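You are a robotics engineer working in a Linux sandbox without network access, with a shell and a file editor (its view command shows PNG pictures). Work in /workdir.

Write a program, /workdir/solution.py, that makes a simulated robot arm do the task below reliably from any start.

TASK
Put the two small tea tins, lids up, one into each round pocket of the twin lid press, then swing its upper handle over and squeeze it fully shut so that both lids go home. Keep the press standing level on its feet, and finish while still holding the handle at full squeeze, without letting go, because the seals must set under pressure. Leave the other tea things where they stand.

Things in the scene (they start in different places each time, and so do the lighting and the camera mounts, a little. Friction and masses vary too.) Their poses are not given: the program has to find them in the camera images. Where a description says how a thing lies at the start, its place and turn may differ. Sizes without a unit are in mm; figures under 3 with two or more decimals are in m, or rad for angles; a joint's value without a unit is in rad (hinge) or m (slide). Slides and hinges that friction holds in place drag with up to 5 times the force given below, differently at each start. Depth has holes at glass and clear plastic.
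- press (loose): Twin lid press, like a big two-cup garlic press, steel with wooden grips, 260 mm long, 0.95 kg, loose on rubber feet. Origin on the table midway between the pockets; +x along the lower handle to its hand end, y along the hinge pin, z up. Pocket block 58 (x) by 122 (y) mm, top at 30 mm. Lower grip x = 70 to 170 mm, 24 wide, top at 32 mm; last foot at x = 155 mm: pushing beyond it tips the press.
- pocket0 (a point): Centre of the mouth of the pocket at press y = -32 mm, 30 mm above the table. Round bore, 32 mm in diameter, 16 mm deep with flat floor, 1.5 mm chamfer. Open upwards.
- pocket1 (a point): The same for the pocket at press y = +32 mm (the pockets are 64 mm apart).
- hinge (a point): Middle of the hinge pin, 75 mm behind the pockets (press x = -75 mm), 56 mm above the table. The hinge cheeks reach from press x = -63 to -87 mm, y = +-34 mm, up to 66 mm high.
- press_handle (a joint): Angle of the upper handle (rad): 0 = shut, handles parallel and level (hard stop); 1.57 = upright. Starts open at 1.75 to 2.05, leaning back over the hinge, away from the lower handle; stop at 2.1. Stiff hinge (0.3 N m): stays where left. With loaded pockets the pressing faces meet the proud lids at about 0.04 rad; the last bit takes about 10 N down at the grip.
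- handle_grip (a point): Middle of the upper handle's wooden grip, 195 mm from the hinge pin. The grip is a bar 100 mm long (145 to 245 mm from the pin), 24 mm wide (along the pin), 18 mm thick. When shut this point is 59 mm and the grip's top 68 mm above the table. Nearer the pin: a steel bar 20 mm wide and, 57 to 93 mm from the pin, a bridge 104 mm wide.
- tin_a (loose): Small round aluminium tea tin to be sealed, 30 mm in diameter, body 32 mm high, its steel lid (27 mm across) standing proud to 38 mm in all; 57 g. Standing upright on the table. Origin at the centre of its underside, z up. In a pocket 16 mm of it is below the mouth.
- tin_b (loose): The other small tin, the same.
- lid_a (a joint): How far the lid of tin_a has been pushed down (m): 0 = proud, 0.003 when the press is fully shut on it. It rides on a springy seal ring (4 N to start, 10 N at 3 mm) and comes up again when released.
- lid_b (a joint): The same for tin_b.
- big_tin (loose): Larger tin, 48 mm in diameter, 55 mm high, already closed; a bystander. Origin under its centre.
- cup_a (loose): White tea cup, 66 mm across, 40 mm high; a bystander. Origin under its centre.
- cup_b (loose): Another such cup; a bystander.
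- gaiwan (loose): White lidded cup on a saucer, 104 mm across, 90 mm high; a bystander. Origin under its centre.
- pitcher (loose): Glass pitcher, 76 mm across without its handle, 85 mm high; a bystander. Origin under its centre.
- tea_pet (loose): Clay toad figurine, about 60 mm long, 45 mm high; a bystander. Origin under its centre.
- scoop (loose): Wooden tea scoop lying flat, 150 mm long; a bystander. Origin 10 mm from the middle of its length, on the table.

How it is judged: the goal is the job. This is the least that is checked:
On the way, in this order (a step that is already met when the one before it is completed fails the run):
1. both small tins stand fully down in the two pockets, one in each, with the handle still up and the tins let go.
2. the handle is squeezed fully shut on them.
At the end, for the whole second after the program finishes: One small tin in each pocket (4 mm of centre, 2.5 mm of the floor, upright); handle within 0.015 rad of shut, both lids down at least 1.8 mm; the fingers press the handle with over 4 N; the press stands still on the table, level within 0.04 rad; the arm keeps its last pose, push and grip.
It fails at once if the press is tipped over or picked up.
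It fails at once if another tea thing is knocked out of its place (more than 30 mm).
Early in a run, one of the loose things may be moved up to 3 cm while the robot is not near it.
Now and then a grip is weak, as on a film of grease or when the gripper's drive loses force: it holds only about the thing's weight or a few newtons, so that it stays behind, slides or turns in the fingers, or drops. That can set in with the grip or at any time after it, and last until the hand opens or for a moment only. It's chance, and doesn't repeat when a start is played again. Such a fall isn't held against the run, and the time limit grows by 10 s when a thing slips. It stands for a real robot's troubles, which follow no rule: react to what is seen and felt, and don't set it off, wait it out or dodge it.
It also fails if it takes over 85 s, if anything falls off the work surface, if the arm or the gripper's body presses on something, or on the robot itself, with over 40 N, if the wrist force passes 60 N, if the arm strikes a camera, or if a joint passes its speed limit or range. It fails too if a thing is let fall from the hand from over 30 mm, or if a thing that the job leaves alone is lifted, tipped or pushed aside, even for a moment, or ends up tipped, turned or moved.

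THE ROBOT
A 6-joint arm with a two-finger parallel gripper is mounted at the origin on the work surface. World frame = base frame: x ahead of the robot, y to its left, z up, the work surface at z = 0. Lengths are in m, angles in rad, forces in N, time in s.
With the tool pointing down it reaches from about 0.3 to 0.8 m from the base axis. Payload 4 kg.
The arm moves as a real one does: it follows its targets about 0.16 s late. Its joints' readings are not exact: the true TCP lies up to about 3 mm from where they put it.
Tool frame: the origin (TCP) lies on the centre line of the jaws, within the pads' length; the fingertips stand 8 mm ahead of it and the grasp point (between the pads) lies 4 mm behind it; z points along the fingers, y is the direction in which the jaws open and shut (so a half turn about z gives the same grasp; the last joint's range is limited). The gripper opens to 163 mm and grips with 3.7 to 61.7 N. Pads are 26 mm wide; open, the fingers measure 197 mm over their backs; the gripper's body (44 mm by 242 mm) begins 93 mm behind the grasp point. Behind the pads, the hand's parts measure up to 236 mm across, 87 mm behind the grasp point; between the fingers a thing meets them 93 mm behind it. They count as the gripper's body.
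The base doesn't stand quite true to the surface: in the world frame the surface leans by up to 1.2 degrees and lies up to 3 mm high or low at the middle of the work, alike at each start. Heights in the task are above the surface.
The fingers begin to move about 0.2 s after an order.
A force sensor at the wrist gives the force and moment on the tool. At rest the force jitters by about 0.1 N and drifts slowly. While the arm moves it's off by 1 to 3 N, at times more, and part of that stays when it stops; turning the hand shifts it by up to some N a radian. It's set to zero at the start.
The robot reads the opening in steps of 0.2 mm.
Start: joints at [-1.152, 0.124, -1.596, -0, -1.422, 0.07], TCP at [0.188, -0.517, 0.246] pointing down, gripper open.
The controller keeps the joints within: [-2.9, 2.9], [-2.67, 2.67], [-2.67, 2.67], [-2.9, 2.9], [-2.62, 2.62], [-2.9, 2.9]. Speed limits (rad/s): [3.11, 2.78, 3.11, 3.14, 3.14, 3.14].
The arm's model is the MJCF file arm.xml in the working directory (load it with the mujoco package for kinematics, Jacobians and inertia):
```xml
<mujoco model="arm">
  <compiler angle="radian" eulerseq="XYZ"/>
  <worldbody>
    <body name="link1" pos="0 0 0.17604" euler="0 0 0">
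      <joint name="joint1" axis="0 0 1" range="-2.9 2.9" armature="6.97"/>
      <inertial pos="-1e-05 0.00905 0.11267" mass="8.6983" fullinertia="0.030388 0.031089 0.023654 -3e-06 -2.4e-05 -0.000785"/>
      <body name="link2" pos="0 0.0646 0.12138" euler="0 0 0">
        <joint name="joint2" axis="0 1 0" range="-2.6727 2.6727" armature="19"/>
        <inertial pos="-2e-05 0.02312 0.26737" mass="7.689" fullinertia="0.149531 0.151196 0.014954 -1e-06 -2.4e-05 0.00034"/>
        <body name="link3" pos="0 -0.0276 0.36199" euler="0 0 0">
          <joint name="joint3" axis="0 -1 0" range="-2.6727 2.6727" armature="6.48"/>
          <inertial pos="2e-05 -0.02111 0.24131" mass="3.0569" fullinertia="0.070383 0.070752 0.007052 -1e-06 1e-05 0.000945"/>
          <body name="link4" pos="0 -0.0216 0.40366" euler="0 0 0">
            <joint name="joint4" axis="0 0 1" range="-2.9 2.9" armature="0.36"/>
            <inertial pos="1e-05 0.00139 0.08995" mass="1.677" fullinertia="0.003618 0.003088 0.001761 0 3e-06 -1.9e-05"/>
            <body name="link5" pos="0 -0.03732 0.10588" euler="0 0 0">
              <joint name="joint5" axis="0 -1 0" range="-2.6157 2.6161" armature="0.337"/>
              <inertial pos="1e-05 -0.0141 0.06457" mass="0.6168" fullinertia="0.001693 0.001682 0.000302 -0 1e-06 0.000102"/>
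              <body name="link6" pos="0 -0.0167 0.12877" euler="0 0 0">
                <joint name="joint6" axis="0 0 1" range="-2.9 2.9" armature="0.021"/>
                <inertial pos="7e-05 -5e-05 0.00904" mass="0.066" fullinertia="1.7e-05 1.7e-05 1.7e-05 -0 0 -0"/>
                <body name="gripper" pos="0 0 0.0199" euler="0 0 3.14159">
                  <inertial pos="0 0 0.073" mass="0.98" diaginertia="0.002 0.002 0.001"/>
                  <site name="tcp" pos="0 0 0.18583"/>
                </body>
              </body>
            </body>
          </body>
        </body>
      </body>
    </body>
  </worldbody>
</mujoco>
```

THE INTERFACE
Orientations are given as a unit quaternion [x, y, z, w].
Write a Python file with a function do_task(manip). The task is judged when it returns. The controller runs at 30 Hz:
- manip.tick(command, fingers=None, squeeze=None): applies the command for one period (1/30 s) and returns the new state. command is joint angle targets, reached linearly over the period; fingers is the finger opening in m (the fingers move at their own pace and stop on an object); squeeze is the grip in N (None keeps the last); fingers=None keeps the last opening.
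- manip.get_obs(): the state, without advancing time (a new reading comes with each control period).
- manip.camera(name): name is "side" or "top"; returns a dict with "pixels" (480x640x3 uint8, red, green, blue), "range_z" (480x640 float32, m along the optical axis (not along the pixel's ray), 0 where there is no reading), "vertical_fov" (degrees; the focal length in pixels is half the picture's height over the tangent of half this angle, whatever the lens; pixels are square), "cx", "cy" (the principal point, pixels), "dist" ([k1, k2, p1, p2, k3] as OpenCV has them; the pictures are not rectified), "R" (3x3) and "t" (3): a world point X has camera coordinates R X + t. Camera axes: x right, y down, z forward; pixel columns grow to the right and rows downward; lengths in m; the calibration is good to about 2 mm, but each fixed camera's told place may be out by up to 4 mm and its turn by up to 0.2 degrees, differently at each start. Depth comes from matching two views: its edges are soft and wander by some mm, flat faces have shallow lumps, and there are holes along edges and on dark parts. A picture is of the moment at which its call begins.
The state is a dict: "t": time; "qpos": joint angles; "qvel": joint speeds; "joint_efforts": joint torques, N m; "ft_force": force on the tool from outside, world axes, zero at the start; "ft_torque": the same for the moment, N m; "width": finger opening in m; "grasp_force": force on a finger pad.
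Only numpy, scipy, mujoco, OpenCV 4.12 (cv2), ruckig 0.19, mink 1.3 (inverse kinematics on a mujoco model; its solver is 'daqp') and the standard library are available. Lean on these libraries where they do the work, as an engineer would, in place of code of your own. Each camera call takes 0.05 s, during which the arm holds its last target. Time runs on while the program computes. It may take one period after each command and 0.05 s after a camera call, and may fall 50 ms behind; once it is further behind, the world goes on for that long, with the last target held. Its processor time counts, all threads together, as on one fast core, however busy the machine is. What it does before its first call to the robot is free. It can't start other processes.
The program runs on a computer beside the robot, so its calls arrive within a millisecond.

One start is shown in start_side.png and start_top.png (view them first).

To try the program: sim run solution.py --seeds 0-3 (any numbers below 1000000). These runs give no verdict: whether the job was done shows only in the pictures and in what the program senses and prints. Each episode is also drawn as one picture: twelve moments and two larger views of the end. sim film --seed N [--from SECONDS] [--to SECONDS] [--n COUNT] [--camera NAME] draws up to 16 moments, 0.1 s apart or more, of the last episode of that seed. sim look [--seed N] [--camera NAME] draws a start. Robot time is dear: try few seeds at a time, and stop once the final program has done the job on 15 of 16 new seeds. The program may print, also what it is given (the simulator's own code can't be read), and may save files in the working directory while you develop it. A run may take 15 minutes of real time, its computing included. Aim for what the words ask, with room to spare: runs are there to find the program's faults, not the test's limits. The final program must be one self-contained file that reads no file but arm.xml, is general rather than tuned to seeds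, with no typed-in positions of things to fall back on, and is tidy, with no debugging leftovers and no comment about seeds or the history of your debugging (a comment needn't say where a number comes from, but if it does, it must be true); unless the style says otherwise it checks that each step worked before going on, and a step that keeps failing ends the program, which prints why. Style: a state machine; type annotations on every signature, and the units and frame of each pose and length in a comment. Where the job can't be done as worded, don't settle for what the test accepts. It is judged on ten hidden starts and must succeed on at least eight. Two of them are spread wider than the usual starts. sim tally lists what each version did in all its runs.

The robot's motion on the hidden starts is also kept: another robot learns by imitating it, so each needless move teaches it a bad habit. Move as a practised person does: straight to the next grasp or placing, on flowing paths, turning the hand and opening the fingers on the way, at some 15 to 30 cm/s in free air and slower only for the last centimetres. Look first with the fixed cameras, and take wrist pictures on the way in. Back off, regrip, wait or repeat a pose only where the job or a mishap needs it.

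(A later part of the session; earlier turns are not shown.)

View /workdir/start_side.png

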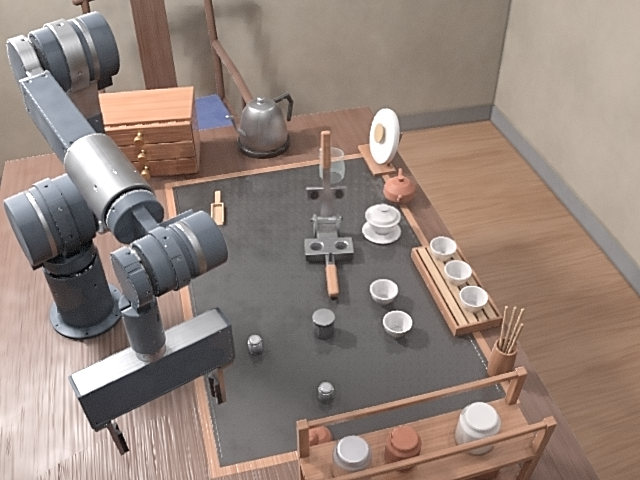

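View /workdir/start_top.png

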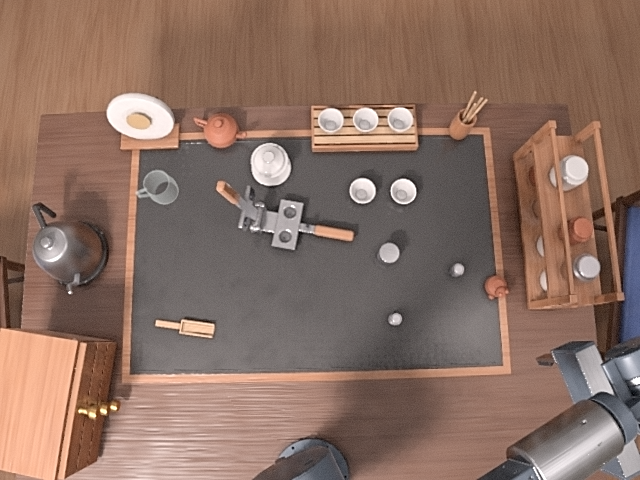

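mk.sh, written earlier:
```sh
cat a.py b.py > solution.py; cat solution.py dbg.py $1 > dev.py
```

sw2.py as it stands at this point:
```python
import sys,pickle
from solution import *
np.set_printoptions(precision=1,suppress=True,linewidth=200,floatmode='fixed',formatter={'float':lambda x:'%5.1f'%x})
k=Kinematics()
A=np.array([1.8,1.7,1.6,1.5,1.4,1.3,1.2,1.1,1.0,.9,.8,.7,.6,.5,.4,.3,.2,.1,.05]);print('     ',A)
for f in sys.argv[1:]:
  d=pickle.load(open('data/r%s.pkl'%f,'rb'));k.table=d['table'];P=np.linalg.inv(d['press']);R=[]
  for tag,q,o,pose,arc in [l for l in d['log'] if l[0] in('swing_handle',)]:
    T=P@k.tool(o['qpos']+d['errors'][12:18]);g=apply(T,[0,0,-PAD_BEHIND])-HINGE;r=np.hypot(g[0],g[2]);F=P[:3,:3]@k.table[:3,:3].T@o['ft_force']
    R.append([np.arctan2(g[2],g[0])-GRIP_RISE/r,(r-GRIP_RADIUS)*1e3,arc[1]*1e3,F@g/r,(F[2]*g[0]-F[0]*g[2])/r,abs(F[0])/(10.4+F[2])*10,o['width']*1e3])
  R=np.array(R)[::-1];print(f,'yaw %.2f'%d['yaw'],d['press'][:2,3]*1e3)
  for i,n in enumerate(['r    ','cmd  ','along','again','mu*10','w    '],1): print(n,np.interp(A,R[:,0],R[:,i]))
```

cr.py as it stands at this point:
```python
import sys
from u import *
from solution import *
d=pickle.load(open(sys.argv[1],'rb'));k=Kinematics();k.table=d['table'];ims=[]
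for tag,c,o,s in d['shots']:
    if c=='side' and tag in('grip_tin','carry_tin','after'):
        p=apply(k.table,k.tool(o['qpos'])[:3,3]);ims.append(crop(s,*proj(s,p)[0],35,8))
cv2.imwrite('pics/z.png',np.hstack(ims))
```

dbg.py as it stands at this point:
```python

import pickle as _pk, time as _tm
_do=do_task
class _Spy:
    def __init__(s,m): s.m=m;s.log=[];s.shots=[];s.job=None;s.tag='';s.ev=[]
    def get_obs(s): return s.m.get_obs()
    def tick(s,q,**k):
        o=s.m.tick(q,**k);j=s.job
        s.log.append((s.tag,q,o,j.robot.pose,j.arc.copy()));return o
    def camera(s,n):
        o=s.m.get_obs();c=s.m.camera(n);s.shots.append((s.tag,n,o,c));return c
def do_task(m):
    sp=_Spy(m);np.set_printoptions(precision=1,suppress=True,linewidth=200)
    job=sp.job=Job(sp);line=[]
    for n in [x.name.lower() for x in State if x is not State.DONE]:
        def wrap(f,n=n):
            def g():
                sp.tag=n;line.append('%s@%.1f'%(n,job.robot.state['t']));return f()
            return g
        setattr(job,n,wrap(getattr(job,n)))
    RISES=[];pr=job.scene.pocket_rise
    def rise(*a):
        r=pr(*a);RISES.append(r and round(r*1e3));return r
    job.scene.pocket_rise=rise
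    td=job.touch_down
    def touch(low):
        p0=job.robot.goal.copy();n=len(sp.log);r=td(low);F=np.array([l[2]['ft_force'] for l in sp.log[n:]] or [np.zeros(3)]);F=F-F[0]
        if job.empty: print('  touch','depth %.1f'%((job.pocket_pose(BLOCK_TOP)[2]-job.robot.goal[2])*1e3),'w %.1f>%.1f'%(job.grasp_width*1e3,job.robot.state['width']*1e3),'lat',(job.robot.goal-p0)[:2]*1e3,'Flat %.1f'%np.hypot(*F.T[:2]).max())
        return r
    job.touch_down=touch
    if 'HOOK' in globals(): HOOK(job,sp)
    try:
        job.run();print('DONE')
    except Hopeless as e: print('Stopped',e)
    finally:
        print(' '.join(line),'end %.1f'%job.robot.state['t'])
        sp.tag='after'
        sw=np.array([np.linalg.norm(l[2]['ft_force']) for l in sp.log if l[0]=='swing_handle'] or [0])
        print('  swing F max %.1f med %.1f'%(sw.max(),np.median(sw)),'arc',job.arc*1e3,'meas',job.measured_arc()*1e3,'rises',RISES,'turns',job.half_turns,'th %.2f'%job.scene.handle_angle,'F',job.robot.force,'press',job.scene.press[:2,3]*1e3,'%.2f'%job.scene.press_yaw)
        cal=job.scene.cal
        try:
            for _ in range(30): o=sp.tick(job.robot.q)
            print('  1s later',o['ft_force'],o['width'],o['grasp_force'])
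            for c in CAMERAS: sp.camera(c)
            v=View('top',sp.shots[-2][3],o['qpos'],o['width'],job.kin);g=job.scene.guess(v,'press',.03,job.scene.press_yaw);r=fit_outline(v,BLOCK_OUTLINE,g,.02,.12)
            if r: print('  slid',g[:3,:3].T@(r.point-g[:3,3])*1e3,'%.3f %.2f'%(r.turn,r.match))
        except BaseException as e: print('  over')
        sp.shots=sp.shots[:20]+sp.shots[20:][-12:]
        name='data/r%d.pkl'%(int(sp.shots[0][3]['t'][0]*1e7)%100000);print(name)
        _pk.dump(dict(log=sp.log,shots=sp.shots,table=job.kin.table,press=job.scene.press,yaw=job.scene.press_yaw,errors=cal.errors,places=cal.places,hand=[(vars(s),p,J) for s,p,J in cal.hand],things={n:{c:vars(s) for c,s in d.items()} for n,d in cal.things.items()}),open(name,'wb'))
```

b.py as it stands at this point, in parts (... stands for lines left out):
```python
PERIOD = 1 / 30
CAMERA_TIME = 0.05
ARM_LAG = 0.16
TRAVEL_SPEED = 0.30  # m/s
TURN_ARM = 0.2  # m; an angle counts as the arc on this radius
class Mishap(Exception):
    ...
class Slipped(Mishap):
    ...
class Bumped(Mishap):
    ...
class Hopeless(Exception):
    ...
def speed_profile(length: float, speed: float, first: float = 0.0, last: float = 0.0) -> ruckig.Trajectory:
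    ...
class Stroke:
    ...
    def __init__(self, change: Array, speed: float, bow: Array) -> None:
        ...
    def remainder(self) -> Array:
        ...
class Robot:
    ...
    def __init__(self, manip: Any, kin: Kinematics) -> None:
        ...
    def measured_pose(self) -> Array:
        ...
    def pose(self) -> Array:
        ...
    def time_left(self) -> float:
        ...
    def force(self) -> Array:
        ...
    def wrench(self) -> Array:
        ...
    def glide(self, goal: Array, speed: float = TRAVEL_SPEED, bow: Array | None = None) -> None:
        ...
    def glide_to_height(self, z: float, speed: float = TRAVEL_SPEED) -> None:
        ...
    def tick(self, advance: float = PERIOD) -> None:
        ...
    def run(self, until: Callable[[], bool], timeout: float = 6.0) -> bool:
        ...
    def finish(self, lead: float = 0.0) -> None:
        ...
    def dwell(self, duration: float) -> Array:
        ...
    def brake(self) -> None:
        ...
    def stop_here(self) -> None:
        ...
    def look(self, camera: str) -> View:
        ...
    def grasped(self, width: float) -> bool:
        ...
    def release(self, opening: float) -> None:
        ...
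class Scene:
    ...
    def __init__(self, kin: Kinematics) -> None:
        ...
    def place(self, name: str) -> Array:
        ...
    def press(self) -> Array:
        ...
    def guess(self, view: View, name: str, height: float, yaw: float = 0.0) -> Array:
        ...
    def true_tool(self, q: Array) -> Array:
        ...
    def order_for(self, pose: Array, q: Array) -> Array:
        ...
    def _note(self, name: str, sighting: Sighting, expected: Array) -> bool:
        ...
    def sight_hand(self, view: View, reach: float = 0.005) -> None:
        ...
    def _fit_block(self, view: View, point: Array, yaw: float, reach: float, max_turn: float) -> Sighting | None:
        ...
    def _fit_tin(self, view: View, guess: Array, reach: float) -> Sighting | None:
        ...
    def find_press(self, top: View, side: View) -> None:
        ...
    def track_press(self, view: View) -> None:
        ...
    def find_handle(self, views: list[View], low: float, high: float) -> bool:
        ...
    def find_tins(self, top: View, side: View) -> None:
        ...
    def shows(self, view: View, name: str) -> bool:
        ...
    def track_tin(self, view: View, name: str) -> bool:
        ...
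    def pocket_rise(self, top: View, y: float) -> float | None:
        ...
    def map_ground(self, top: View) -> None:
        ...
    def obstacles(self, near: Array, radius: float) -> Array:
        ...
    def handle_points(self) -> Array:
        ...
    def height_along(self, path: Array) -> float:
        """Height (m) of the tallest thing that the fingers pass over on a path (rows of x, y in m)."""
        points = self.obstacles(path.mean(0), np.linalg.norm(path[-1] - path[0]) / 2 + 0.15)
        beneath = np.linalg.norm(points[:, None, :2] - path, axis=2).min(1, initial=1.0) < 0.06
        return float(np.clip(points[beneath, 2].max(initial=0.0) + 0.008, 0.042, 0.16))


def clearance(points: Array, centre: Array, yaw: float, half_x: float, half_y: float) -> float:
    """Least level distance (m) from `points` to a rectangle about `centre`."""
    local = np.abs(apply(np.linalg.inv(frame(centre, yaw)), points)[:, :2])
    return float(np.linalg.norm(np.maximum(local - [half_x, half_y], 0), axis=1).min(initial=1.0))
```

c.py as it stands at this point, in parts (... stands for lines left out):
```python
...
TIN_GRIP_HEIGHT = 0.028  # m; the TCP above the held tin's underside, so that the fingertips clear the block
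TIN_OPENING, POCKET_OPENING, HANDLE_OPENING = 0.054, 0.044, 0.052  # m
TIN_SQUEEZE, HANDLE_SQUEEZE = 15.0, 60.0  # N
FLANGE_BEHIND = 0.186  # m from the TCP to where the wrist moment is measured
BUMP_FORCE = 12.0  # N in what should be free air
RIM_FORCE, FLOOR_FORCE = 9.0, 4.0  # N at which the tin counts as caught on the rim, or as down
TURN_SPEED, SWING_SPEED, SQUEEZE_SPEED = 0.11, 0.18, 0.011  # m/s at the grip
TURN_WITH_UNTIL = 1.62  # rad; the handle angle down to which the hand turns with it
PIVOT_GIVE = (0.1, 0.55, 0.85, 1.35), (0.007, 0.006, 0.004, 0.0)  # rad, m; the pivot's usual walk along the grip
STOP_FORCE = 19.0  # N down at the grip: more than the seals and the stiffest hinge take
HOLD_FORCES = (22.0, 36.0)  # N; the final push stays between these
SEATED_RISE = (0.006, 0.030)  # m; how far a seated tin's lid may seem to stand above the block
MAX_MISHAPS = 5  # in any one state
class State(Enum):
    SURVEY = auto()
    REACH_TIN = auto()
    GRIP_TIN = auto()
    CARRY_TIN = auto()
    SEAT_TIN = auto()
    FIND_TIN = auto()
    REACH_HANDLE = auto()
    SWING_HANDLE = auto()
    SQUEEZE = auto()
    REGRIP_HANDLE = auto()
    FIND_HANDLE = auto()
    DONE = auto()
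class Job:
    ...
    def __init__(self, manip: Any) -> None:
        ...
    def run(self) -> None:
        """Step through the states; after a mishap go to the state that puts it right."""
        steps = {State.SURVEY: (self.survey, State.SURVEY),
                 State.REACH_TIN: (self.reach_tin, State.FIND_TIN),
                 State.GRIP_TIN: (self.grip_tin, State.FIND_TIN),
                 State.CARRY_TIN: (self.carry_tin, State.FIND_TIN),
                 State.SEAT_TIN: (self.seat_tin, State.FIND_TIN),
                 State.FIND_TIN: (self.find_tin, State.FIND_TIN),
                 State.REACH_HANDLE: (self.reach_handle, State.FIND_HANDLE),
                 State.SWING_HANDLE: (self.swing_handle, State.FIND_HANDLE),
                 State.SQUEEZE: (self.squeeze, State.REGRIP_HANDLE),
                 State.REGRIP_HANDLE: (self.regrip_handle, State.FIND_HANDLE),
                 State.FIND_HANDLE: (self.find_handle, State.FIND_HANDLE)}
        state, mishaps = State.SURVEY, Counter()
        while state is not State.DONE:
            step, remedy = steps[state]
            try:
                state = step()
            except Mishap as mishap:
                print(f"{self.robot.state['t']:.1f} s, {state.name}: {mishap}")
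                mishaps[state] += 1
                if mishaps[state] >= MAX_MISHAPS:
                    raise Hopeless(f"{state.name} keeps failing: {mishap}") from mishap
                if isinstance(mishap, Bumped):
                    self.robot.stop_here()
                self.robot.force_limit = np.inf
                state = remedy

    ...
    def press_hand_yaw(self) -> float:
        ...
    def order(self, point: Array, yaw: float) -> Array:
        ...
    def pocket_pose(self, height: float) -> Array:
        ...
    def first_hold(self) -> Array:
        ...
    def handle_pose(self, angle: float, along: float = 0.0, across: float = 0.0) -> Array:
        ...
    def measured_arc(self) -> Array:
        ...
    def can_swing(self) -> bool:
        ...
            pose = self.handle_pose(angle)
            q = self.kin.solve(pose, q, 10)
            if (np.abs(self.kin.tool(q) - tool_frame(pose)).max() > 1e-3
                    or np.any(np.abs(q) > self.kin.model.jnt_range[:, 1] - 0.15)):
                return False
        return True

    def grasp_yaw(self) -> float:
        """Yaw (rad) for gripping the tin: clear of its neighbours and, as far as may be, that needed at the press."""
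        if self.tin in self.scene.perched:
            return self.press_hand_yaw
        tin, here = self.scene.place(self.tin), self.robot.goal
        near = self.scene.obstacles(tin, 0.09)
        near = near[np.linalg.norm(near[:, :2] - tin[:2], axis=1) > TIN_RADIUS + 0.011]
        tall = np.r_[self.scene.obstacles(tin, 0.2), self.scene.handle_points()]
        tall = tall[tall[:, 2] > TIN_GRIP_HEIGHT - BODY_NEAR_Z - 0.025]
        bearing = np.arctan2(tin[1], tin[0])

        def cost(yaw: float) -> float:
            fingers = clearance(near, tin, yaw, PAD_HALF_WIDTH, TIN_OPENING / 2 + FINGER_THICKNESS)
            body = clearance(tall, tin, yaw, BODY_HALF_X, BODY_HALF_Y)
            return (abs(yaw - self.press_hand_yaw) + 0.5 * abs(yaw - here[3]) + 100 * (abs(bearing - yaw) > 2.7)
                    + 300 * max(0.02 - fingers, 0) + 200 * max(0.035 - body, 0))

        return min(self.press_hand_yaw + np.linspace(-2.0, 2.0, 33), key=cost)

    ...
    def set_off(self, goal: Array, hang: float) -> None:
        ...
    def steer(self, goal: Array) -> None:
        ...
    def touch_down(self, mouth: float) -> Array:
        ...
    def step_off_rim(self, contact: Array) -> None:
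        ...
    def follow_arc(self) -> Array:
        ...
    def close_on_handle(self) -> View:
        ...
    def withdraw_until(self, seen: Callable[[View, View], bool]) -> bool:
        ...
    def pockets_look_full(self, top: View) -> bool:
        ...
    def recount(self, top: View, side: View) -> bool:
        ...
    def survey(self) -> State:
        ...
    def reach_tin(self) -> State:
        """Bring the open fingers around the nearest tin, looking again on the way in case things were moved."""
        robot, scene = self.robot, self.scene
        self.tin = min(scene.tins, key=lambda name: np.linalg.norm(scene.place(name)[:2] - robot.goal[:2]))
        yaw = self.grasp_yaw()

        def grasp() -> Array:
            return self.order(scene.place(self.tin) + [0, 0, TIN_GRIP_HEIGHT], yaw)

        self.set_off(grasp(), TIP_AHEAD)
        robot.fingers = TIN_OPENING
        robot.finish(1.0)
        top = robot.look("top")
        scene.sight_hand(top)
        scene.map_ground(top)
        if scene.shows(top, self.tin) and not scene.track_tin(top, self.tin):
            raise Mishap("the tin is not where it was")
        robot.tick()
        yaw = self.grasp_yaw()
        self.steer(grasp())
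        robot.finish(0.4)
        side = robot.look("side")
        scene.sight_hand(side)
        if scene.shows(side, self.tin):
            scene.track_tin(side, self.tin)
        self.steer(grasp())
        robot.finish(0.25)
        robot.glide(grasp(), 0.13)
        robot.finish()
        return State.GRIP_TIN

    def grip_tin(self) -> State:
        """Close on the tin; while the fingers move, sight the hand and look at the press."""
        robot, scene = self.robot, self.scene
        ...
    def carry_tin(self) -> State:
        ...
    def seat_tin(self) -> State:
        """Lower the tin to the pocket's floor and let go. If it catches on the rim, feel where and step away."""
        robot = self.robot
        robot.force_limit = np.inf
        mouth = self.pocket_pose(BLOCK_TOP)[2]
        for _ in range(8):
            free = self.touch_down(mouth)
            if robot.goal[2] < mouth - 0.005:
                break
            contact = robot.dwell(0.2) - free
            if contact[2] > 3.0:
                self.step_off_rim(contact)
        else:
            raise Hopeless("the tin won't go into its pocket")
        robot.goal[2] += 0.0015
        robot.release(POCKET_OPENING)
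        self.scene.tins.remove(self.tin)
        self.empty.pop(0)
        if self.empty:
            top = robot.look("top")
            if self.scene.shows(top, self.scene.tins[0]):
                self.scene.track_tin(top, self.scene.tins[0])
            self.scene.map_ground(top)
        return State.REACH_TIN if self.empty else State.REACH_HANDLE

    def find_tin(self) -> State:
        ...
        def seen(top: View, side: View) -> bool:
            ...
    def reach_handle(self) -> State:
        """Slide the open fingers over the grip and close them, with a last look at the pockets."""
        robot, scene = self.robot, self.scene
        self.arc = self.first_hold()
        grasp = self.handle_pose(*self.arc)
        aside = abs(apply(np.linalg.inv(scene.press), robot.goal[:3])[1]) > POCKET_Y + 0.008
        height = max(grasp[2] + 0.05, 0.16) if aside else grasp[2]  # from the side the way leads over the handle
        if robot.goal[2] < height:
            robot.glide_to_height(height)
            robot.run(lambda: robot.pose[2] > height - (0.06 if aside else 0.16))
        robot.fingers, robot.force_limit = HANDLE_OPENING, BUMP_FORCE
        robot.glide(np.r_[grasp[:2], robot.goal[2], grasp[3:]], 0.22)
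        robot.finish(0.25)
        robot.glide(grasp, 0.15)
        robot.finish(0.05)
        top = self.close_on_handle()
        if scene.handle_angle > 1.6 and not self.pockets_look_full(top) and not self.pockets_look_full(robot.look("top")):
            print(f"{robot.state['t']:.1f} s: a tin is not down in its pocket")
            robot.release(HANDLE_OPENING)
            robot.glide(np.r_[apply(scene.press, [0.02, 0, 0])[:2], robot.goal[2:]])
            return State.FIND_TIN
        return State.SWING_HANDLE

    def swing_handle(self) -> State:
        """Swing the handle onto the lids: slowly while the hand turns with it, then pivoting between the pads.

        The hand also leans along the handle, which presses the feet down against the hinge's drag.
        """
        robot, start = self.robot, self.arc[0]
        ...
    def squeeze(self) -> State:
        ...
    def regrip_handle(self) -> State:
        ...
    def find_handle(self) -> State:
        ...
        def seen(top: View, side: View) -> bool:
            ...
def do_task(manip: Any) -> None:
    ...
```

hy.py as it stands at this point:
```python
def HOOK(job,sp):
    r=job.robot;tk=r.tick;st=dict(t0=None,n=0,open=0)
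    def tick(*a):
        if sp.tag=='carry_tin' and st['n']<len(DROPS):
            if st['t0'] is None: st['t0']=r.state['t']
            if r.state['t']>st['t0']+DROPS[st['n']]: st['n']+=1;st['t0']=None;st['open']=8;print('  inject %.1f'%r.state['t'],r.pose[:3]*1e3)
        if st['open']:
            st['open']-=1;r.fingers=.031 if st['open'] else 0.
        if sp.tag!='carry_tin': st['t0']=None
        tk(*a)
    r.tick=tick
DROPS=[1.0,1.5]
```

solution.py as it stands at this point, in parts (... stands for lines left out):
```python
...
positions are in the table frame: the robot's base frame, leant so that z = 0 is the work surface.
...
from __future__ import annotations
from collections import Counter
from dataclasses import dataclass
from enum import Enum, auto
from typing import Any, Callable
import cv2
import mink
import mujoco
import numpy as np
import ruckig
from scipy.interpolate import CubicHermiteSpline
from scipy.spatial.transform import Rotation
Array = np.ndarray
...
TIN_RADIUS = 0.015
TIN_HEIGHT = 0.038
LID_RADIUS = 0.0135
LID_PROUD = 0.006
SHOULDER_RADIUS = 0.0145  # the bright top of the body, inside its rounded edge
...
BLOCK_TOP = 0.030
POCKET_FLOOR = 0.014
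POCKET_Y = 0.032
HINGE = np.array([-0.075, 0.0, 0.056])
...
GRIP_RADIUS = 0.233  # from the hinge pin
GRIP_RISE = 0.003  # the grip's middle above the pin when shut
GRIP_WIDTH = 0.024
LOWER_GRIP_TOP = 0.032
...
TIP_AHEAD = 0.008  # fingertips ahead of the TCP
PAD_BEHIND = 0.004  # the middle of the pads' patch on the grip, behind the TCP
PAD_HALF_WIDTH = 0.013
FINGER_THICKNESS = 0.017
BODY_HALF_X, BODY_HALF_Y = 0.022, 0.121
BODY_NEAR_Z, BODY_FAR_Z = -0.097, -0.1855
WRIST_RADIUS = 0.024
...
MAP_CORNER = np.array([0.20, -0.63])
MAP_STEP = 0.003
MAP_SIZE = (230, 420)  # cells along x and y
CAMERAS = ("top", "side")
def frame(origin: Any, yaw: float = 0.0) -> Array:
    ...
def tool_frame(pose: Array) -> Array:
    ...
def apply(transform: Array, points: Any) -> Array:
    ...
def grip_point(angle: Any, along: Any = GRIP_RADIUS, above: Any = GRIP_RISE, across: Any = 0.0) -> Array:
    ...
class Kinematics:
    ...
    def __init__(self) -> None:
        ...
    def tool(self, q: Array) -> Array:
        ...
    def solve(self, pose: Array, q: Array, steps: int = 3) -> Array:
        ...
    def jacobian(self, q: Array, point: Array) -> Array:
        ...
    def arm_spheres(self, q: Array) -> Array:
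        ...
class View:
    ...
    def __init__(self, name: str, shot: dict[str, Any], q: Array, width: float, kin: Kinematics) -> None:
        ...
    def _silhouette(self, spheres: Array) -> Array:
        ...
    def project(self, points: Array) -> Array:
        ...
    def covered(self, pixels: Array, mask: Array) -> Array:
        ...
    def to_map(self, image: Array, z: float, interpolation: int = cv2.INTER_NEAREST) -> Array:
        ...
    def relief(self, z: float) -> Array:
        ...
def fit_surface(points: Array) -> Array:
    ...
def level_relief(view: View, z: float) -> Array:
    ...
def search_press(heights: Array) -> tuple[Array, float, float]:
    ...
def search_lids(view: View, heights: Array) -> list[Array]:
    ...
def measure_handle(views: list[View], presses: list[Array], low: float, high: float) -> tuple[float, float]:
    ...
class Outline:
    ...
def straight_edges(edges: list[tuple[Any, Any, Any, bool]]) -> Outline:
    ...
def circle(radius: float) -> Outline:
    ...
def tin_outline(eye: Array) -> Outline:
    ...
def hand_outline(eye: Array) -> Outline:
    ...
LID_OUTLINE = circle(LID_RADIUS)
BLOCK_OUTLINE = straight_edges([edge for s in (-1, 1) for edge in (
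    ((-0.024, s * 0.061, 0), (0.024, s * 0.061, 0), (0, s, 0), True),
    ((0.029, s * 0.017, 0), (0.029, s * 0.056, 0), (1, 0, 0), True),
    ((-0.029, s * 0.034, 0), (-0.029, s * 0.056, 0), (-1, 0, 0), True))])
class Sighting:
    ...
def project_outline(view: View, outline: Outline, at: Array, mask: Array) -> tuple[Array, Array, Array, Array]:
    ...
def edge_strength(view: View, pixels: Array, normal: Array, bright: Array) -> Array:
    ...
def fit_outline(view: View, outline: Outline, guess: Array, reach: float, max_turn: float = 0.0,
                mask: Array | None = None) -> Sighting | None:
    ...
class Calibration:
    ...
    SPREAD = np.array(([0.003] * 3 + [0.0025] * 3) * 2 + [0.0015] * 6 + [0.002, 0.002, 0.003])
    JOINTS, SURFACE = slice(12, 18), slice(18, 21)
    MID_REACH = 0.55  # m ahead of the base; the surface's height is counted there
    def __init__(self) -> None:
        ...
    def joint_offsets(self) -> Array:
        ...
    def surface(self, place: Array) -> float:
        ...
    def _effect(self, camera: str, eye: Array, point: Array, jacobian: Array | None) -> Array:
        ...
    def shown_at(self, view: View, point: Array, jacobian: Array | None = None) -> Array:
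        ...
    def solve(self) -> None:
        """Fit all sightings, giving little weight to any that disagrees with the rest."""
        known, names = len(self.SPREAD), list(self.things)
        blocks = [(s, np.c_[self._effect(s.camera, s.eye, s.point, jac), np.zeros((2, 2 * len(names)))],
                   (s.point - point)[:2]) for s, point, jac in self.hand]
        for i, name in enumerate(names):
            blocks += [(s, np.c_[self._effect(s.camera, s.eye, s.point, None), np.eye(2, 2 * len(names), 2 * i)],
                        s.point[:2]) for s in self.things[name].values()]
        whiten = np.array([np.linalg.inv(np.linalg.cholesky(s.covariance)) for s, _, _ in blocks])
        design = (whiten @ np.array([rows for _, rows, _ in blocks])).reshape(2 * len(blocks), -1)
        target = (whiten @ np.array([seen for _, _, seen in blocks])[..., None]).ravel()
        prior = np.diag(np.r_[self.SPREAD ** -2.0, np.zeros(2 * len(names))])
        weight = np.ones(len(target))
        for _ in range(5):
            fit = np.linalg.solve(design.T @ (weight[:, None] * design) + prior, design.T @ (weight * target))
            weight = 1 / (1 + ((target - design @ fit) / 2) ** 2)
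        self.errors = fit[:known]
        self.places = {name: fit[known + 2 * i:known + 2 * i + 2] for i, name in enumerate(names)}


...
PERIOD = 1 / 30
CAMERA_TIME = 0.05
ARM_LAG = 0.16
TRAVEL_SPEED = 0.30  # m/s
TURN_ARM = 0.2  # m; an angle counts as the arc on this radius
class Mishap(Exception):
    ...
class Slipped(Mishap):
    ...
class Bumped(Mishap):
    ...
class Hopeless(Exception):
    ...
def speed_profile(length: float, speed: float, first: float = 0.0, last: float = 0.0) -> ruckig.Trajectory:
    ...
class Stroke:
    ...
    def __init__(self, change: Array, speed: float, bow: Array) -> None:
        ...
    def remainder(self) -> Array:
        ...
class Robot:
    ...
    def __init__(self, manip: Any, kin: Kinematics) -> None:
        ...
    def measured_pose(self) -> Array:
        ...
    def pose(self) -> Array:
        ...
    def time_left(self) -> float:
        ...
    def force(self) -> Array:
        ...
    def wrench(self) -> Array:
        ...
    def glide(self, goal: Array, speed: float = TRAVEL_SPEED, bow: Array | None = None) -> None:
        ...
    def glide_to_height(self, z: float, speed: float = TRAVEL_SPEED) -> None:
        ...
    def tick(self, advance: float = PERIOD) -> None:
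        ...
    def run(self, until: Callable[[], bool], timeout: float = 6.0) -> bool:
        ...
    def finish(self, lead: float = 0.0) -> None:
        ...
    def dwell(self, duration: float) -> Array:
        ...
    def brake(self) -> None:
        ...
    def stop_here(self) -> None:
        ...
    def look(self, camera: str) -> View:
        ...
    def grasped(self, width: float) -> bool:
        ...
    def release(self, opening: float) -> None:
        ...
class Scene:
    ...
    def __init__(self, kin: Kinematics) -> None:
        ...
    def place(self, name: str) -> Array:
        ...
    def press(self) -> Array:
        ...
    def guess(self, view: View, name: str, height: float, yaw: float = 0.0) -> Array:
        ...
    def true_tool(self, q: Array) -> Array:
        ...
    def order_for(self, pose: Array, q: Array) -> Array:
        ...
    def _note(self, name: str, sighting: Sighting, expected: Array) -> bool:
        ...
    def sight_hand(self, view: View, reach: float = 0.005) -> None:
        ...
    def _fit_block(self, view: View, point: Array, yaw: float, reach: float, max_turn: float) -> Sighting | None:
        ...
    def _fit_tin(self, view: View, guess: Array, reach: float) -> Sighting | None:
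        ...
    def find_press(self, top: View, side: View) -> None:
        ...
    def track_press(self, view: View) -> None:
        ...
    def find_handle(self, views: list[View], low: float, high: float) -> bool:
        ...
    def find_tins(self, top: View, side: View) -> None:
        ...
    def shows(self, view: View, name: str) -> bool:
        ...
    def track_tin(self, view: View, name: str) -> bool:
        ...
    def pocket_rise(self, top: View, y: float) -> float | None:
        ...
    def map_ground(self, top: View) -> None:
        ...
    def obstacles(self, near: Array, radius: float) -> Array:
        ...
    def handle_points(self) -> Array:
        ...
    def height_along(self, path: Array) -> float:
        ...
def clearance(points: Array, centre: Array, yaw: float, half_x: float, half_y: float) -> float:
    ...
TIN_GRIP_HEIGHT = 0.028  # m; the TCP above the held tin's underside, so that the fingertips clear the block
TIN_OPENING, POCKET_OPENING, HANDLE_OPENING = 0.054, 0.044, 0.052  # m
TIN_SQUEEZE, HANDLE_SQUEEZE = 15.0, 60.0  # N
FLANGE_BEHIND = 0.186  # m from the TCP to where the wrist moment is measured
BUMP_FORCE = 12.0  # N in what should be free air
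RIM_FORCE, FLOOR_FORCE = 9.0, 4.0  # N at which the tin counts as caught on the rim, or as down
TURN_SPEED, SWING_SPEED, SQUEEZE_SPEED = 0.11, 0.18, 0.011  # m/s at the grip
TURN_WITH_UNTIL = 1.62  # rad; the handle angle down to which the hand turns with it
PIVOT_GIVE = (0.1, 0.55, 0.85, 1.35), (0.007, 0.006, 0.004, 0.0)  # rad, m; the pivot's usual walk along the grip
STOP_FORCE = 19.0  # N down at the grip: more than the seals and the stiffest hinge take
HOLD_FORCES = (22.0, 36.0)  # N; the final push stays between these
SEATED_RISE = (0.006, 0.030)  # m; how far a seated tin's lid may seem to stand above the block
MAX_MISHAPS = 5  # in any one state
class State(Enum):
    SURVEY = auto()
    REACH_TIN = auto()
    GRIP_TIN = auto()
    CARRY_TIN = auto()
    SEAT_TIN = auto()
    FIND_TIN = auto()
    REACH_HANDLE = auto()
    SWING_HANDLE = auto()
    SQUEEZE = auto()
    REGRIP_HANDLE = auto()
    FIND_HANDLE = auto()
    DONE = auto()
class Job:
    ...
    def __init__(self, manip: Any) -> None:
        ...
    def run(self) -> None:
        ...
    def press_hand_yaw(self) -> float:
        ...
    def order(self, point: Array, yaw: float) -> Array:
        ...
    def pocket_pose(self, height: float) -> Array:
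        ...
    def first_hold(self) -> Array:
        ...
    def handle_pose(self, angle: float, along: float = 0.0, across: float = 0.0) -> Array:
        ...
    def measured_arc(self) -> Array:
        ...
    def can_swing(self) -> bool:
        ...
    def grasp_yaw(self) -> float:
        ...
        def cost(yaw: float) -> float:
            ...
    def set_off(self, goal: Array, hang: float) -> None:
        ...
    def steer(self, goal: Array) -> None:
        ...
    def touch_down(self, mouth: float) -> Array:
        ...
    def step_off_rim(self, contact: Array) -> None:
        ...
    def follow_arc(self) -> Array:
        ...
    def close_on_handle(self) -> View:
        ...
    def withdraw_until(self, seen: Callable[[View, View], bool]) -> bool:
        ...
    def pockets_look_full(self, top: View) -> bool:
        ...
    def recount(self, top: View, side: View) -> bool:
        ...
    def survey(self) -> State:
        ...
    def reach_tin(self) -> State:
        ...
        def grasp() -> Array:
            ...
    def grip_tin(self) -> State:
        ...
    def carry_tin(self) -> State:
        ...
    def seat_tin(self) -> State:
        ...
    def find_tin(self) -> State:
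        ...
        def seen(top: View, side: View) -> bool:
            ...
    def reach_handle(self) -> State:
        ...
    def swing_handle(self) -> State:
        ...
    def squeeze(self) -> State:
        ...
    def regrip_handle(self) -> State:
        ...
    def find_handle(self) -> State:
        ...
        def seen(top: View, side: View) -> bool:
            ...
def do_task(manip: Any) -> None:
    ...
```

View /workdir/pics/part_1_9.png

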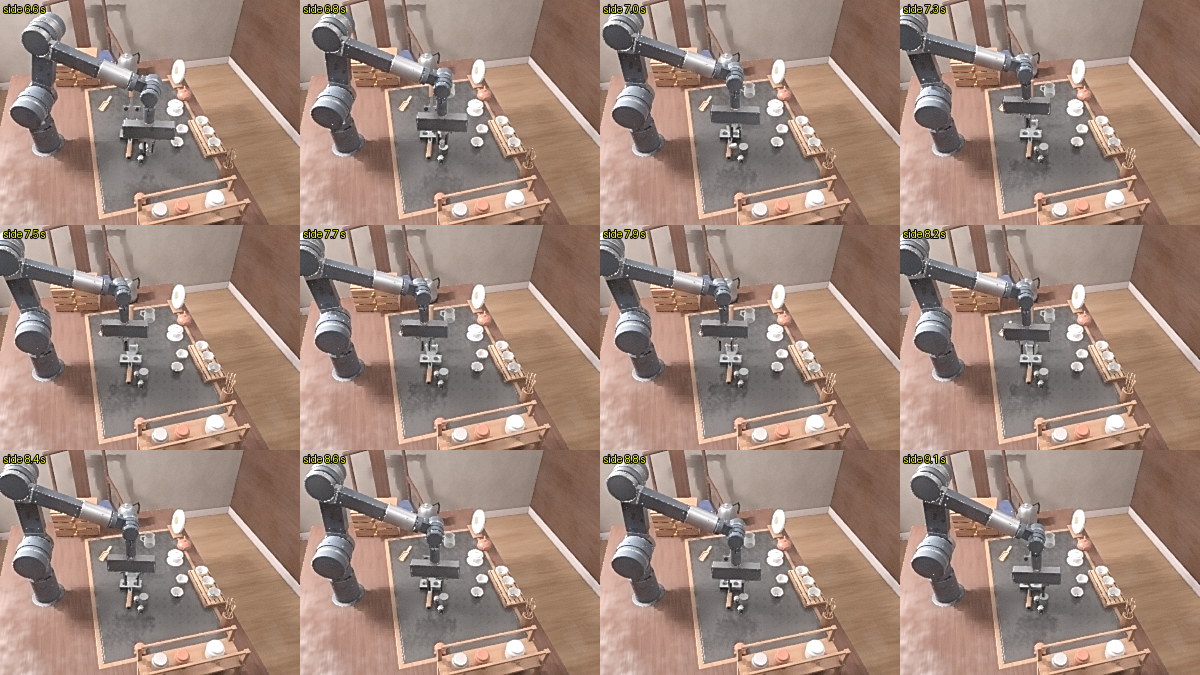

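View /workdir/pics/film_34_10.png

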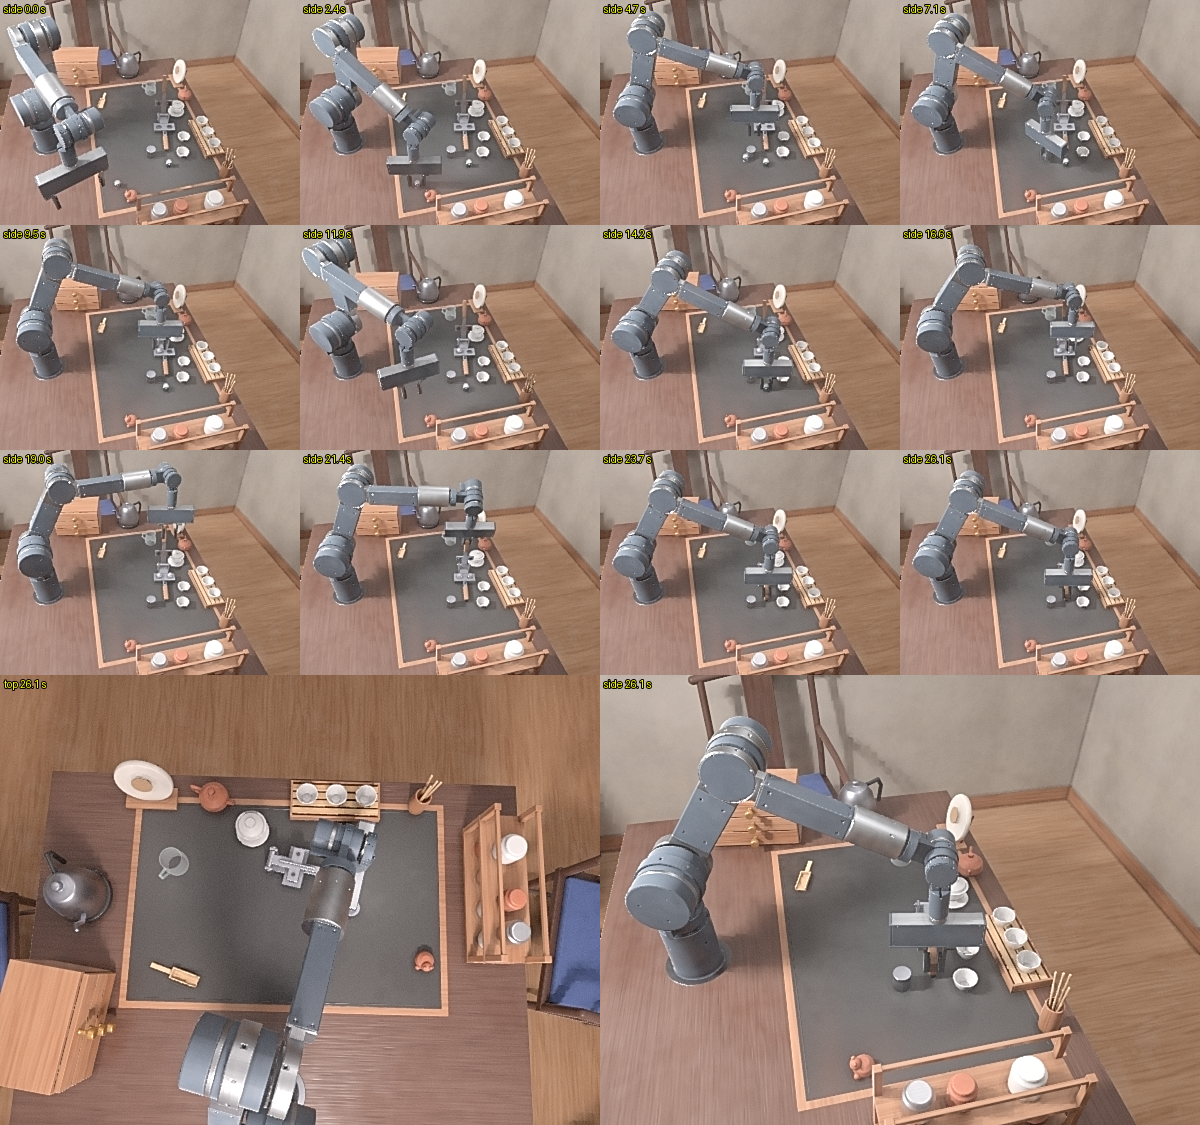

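```bash
cd /workdir && sed -i 's/sp.shots=sp.shots\[:20\]+sp.shots\[20:\]\[-12:\]/sp.shots=sp.shots[:2]+sp.shots[2:][-22:]/' dbg.py; cat > sh.py <<'E'
import pickle,cv2,numpy as np,sys
from solution import *
d=pickle.load(open('data/r%s.pkl'%sys.argv[1],'rb'));k=Kinematics();k.table=d['table'];ims=[]
t0,t1=float(sys.argv[2]),float(sys.argv[3]);pt=np.array([float(x) for x in sys.argv[4:6]]+[.03]);R=int(sys.argv[6]) if len(sys.argv)>6 else 40
print({n:np.round(p*1e3) for n,p in d['places'].items()})
for tag,n,o,c in d['shots']:
    if t0<=o['t']<=t1:
        v=View(n,c,o['qpos'],o['width'],k);u,w=v.project(pt[None])[0].astype(int)
        im=cv2.copyMakeBorder(c['pixels'],R,R,R,R,0)[w:w+2*R,u:u+2*R];im=cv2.resize(im,(400,400),interpolation=cv2.INTER_CUBIC)
        cv2.putText(im,'%s %.1f'%(tag,o['t']),(5,15),0,.5,(255,255,0));ims.append(im)
ims+=[ims[0]*0]*(-len(ims)%4)
cv2.imwrite('pics/z.png',np.vstack([np.hstack(ims[i:i+4]) for i in range(0,len(ims),4)])[...,::-1])
E
python sh.py 76043 5 9.2 .48 -.17
```

View /workdir/pics/z.png

```text
{'press': array([462., -49.]), 'tin1': array([ 546., -350.]), 'tin2': array([ 493., -258.]), 'tin3': array([ 479., -238.]), 'tin4': array([ 472., -168.])}
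```

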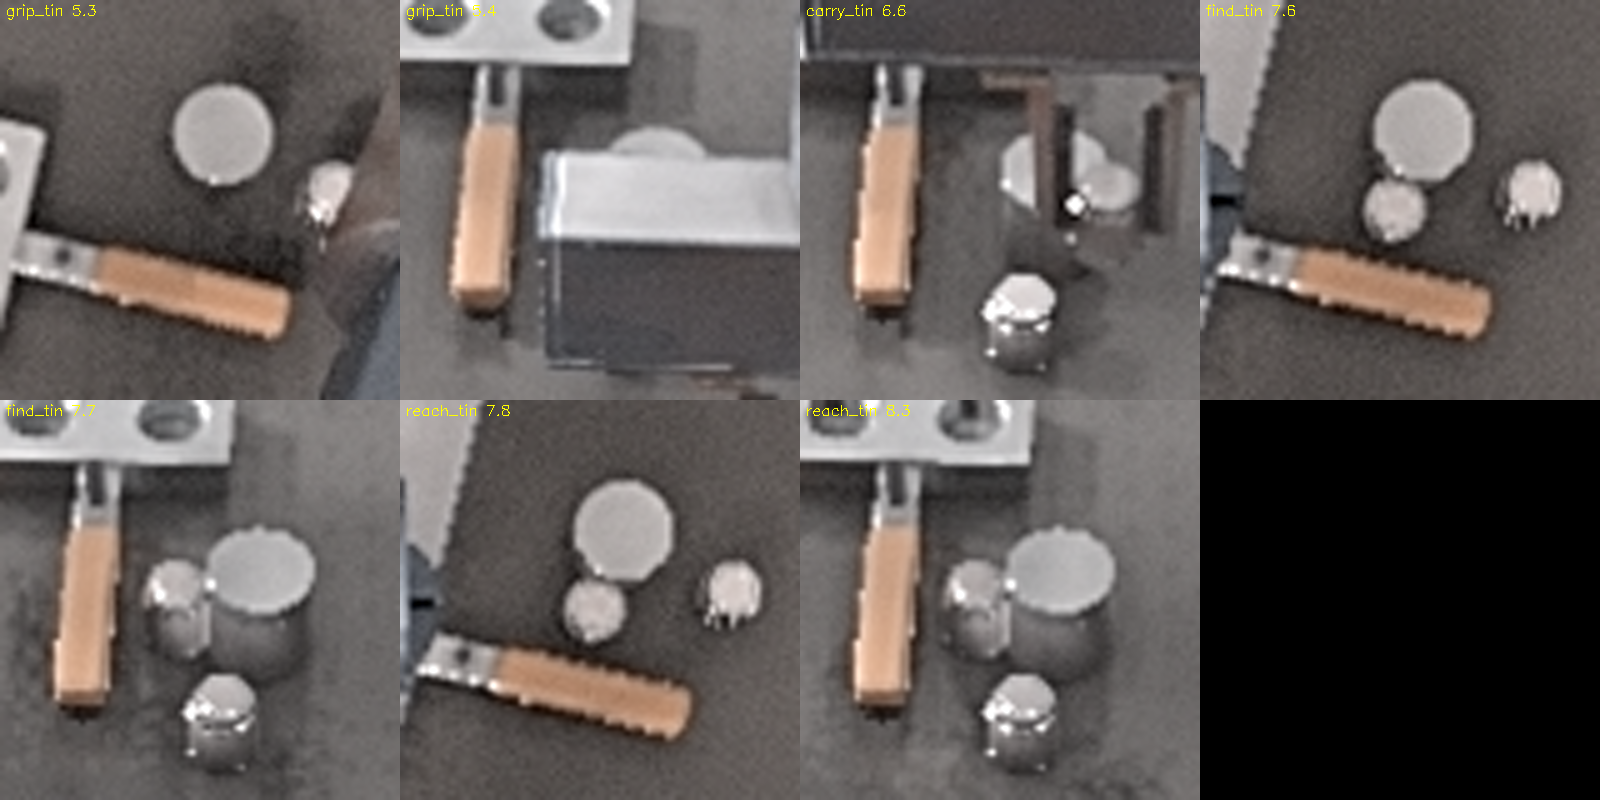

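```bash
cd /workdir && python - <<'E'
s=open('b.py').read()
a=s.index("def clearance")
s=s[:a]+'''def clearance(points: Array, centre: Array, yaw: float, half_x: float, half_y: float) -> float:
    """Least level distance (m) from `points` to a rectangle about `centre`; negative if one lies inside."""
    beyond = np.abs(apply(np.linalg.inv(frame(centre, yaw)), points)[:, :2]) - [half_x, half_y]
    return float((np.linalg.norm(np.maximum(beyond, 0), axis=1) + np.minimum(beyond.max(1), 0)).min(initial=1.0))


'''
open('b.py','w').write(s)
s=open('c.py').read()
a=s.index("    def grasp_yaw");b=s.index("    # Moves.")
s=s[:a]+'''    def plan_grasp(self) -> tuple[float, float]:
        """Yaw (rad) for gripping the tin, and the room (m) that it leaves the fingers.

        It keeps the hand clear of the tin's neighbours and, as far as may be, at the yaw needed at the press.
        """
        if self.tin in self.scene.perched:
            return self.press_hand_yaw, 0.0
        tin, here = self.scene.place(self.tin), self.robot.goal
        near = self.scene.obstacles(tin, 0.09)
        near = near[np.linalg.norm(near[:, :2] - tin[:2], axis=1) > TIN_RADIUS + 0.011]
        tall = np.r_[self.scene.obstacles(tin, 0.2), self.scene.handle_points()]
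        tall = tall[tall[:, 2] > TIN_GRIP_HEIGHT - BODY_NEAR_Z - 0.025]
        bearing = np.arctan2(tin[1], tin[0])
        yaws = self.press_hand_yaw + np.linspace(-2.0, 2.0, 33)
        fingers, body = np.transpose([(clearance(near, tin, yaw, PAD_HALF_WIDTH, TIN_OPENING / 2 + FINGER_THICKNESS),
                                       clearance(tall, tin, yaw, BODY_HALF_X, BODY_HALF_Y)) for yaw in yaws])
        cost = (np.abs(yaws - self.press_hand_yaw) + 0.5 * np.abs(yaws - here[3]) + 100 * (np.abs(bearing - yaws) > 2.7)
                + np.interp(fingers, (-0.02, 0.008, 0.02), (40, 3.6, 0)) + 200 * np.maximum(0.035 - body, 0))
        return yaws[cost.argmin()], fingers[cost.argmin()]

'''+s[b:]
s=s.replace("        yaw = self.grasp_yaw()\n\n","        yaw, _ = self.plan_grasp()\n\n")
s=s.replace("        yaw = self.grasp_yaw()\n        self.steer","        yaw, room = self.plan_grasp()\n        self.steer")
s=s.replace("""        robot.finish(0.25)
        robot.glide(grasp(), 0.13)
        robot.finish()
""","""        robot.finish(0.25)
        if room < 0.008:  # so slowly that a finger that meets something stops in time
            robot.fingers = POCKET_OPENING
            robot.glide_to_height(min(robot.goal[2], scene.height_along(grasp()[None, :2]) + TIP_AHEAD))
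            robot.finish(0.1)
        robot.glide(grasp(), 0.025 if room < 0.008 else 0.13)
        robot.finish()
""")
s=s.replace("""        for _ in range(8):
            free = self.touch_down(mouth)""","""        for _ in range(5):
            free = self.touch_down(mouth)""")
s=s.replace("""            raise Hopeless("the tin won't go into its pocket")
""","""            robot.release(POCKET_OPENING)
            raise Mishap("the tin doesn't go down in its pocket")
""")
open('c.py','w').write(s)
E
cat > hw.py <<'E'
def HOOK(job,sp):
    r=job.robot;tk=r.tick;st=dict(n=0,on=0)
    def tick(*a):
        if sp.tag in('swing_handle','squeeze') and not st['on'] and st['n']<len(WEAK) and job.arc[0]<WEAK[st['n']]:
            st['n']+=1;st['on']=1;print('  inject %.1f'%r.state['t'],job.arc[0]);r.squeeze=3.7
        if r.fingers>.03: st['on']=0
        tk(*a)
    r.tick=tick
E
(cat hw.py; echo "WEAK=[2.2,.9,.0]") > hy.py; sh mk.sh hy.py; sim run dev.py --seeds 11
```

```text
seed 11: ran (34.06 s, 0.21 s of it while the program computed)
  peaks (forces smoothed over 0.04 s; joint_speed as a share of its limit): {'wrist_N': 30.64, 'joint_speed': 0.44}
  printed:
      touch depth 16.8 w 28.7>28.7 lat [0.1 0.1] Flat 2.7
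      touch depth 17.7 w 28.7>28.7 lat [0.3 0. ] Flat 0.9
      inject 17.3 1.8395565914699037
    21.9 s, SQUEEZE: the fingers slid down the grip
      inject 23.1 0.025
    25.3 s, SQUEEZE: the fingers slid down the grip
      inject 27.0 -0.00017882689556509386
    28.6 s, SQUEEZE: the fingers slid down the grip
    DONE
    survey@0.1 reach_tin@0.1 grip_tin@2.5 carry_tin@2.9 seat_tin@6.0 reach_tin@7.7 grip_tin@10.4 carry_tin@10.8 seat_tin@13.5 reach_handle@15.3 swing_handle@17.3 squeeze@20.3 regrip_handle@21.9 squeeze@23.1 regrip_handle@25.3 squeeze@26.5 regrip_handle@28.6 squeeze@29.8 end 31.7
      swing F max 8.9 med 4.0 arc [-33.7  -5.4  -1.8] meas [-22.8  -7.    0.6] rises [16, 15] turns 0 th 1.82 F [-7.5  0.2 29.1] press [516.5  51. ] -2.19
      1s later [-3.9  0.6 25.8] 0.023595 59.97757315635681
      slid [-0.3  0.6  0. ] 0.005 0.98
    data/r39577.pkl
seed 11 drawn, picture: /workdir/pics/film_35_11.png
1 run
```

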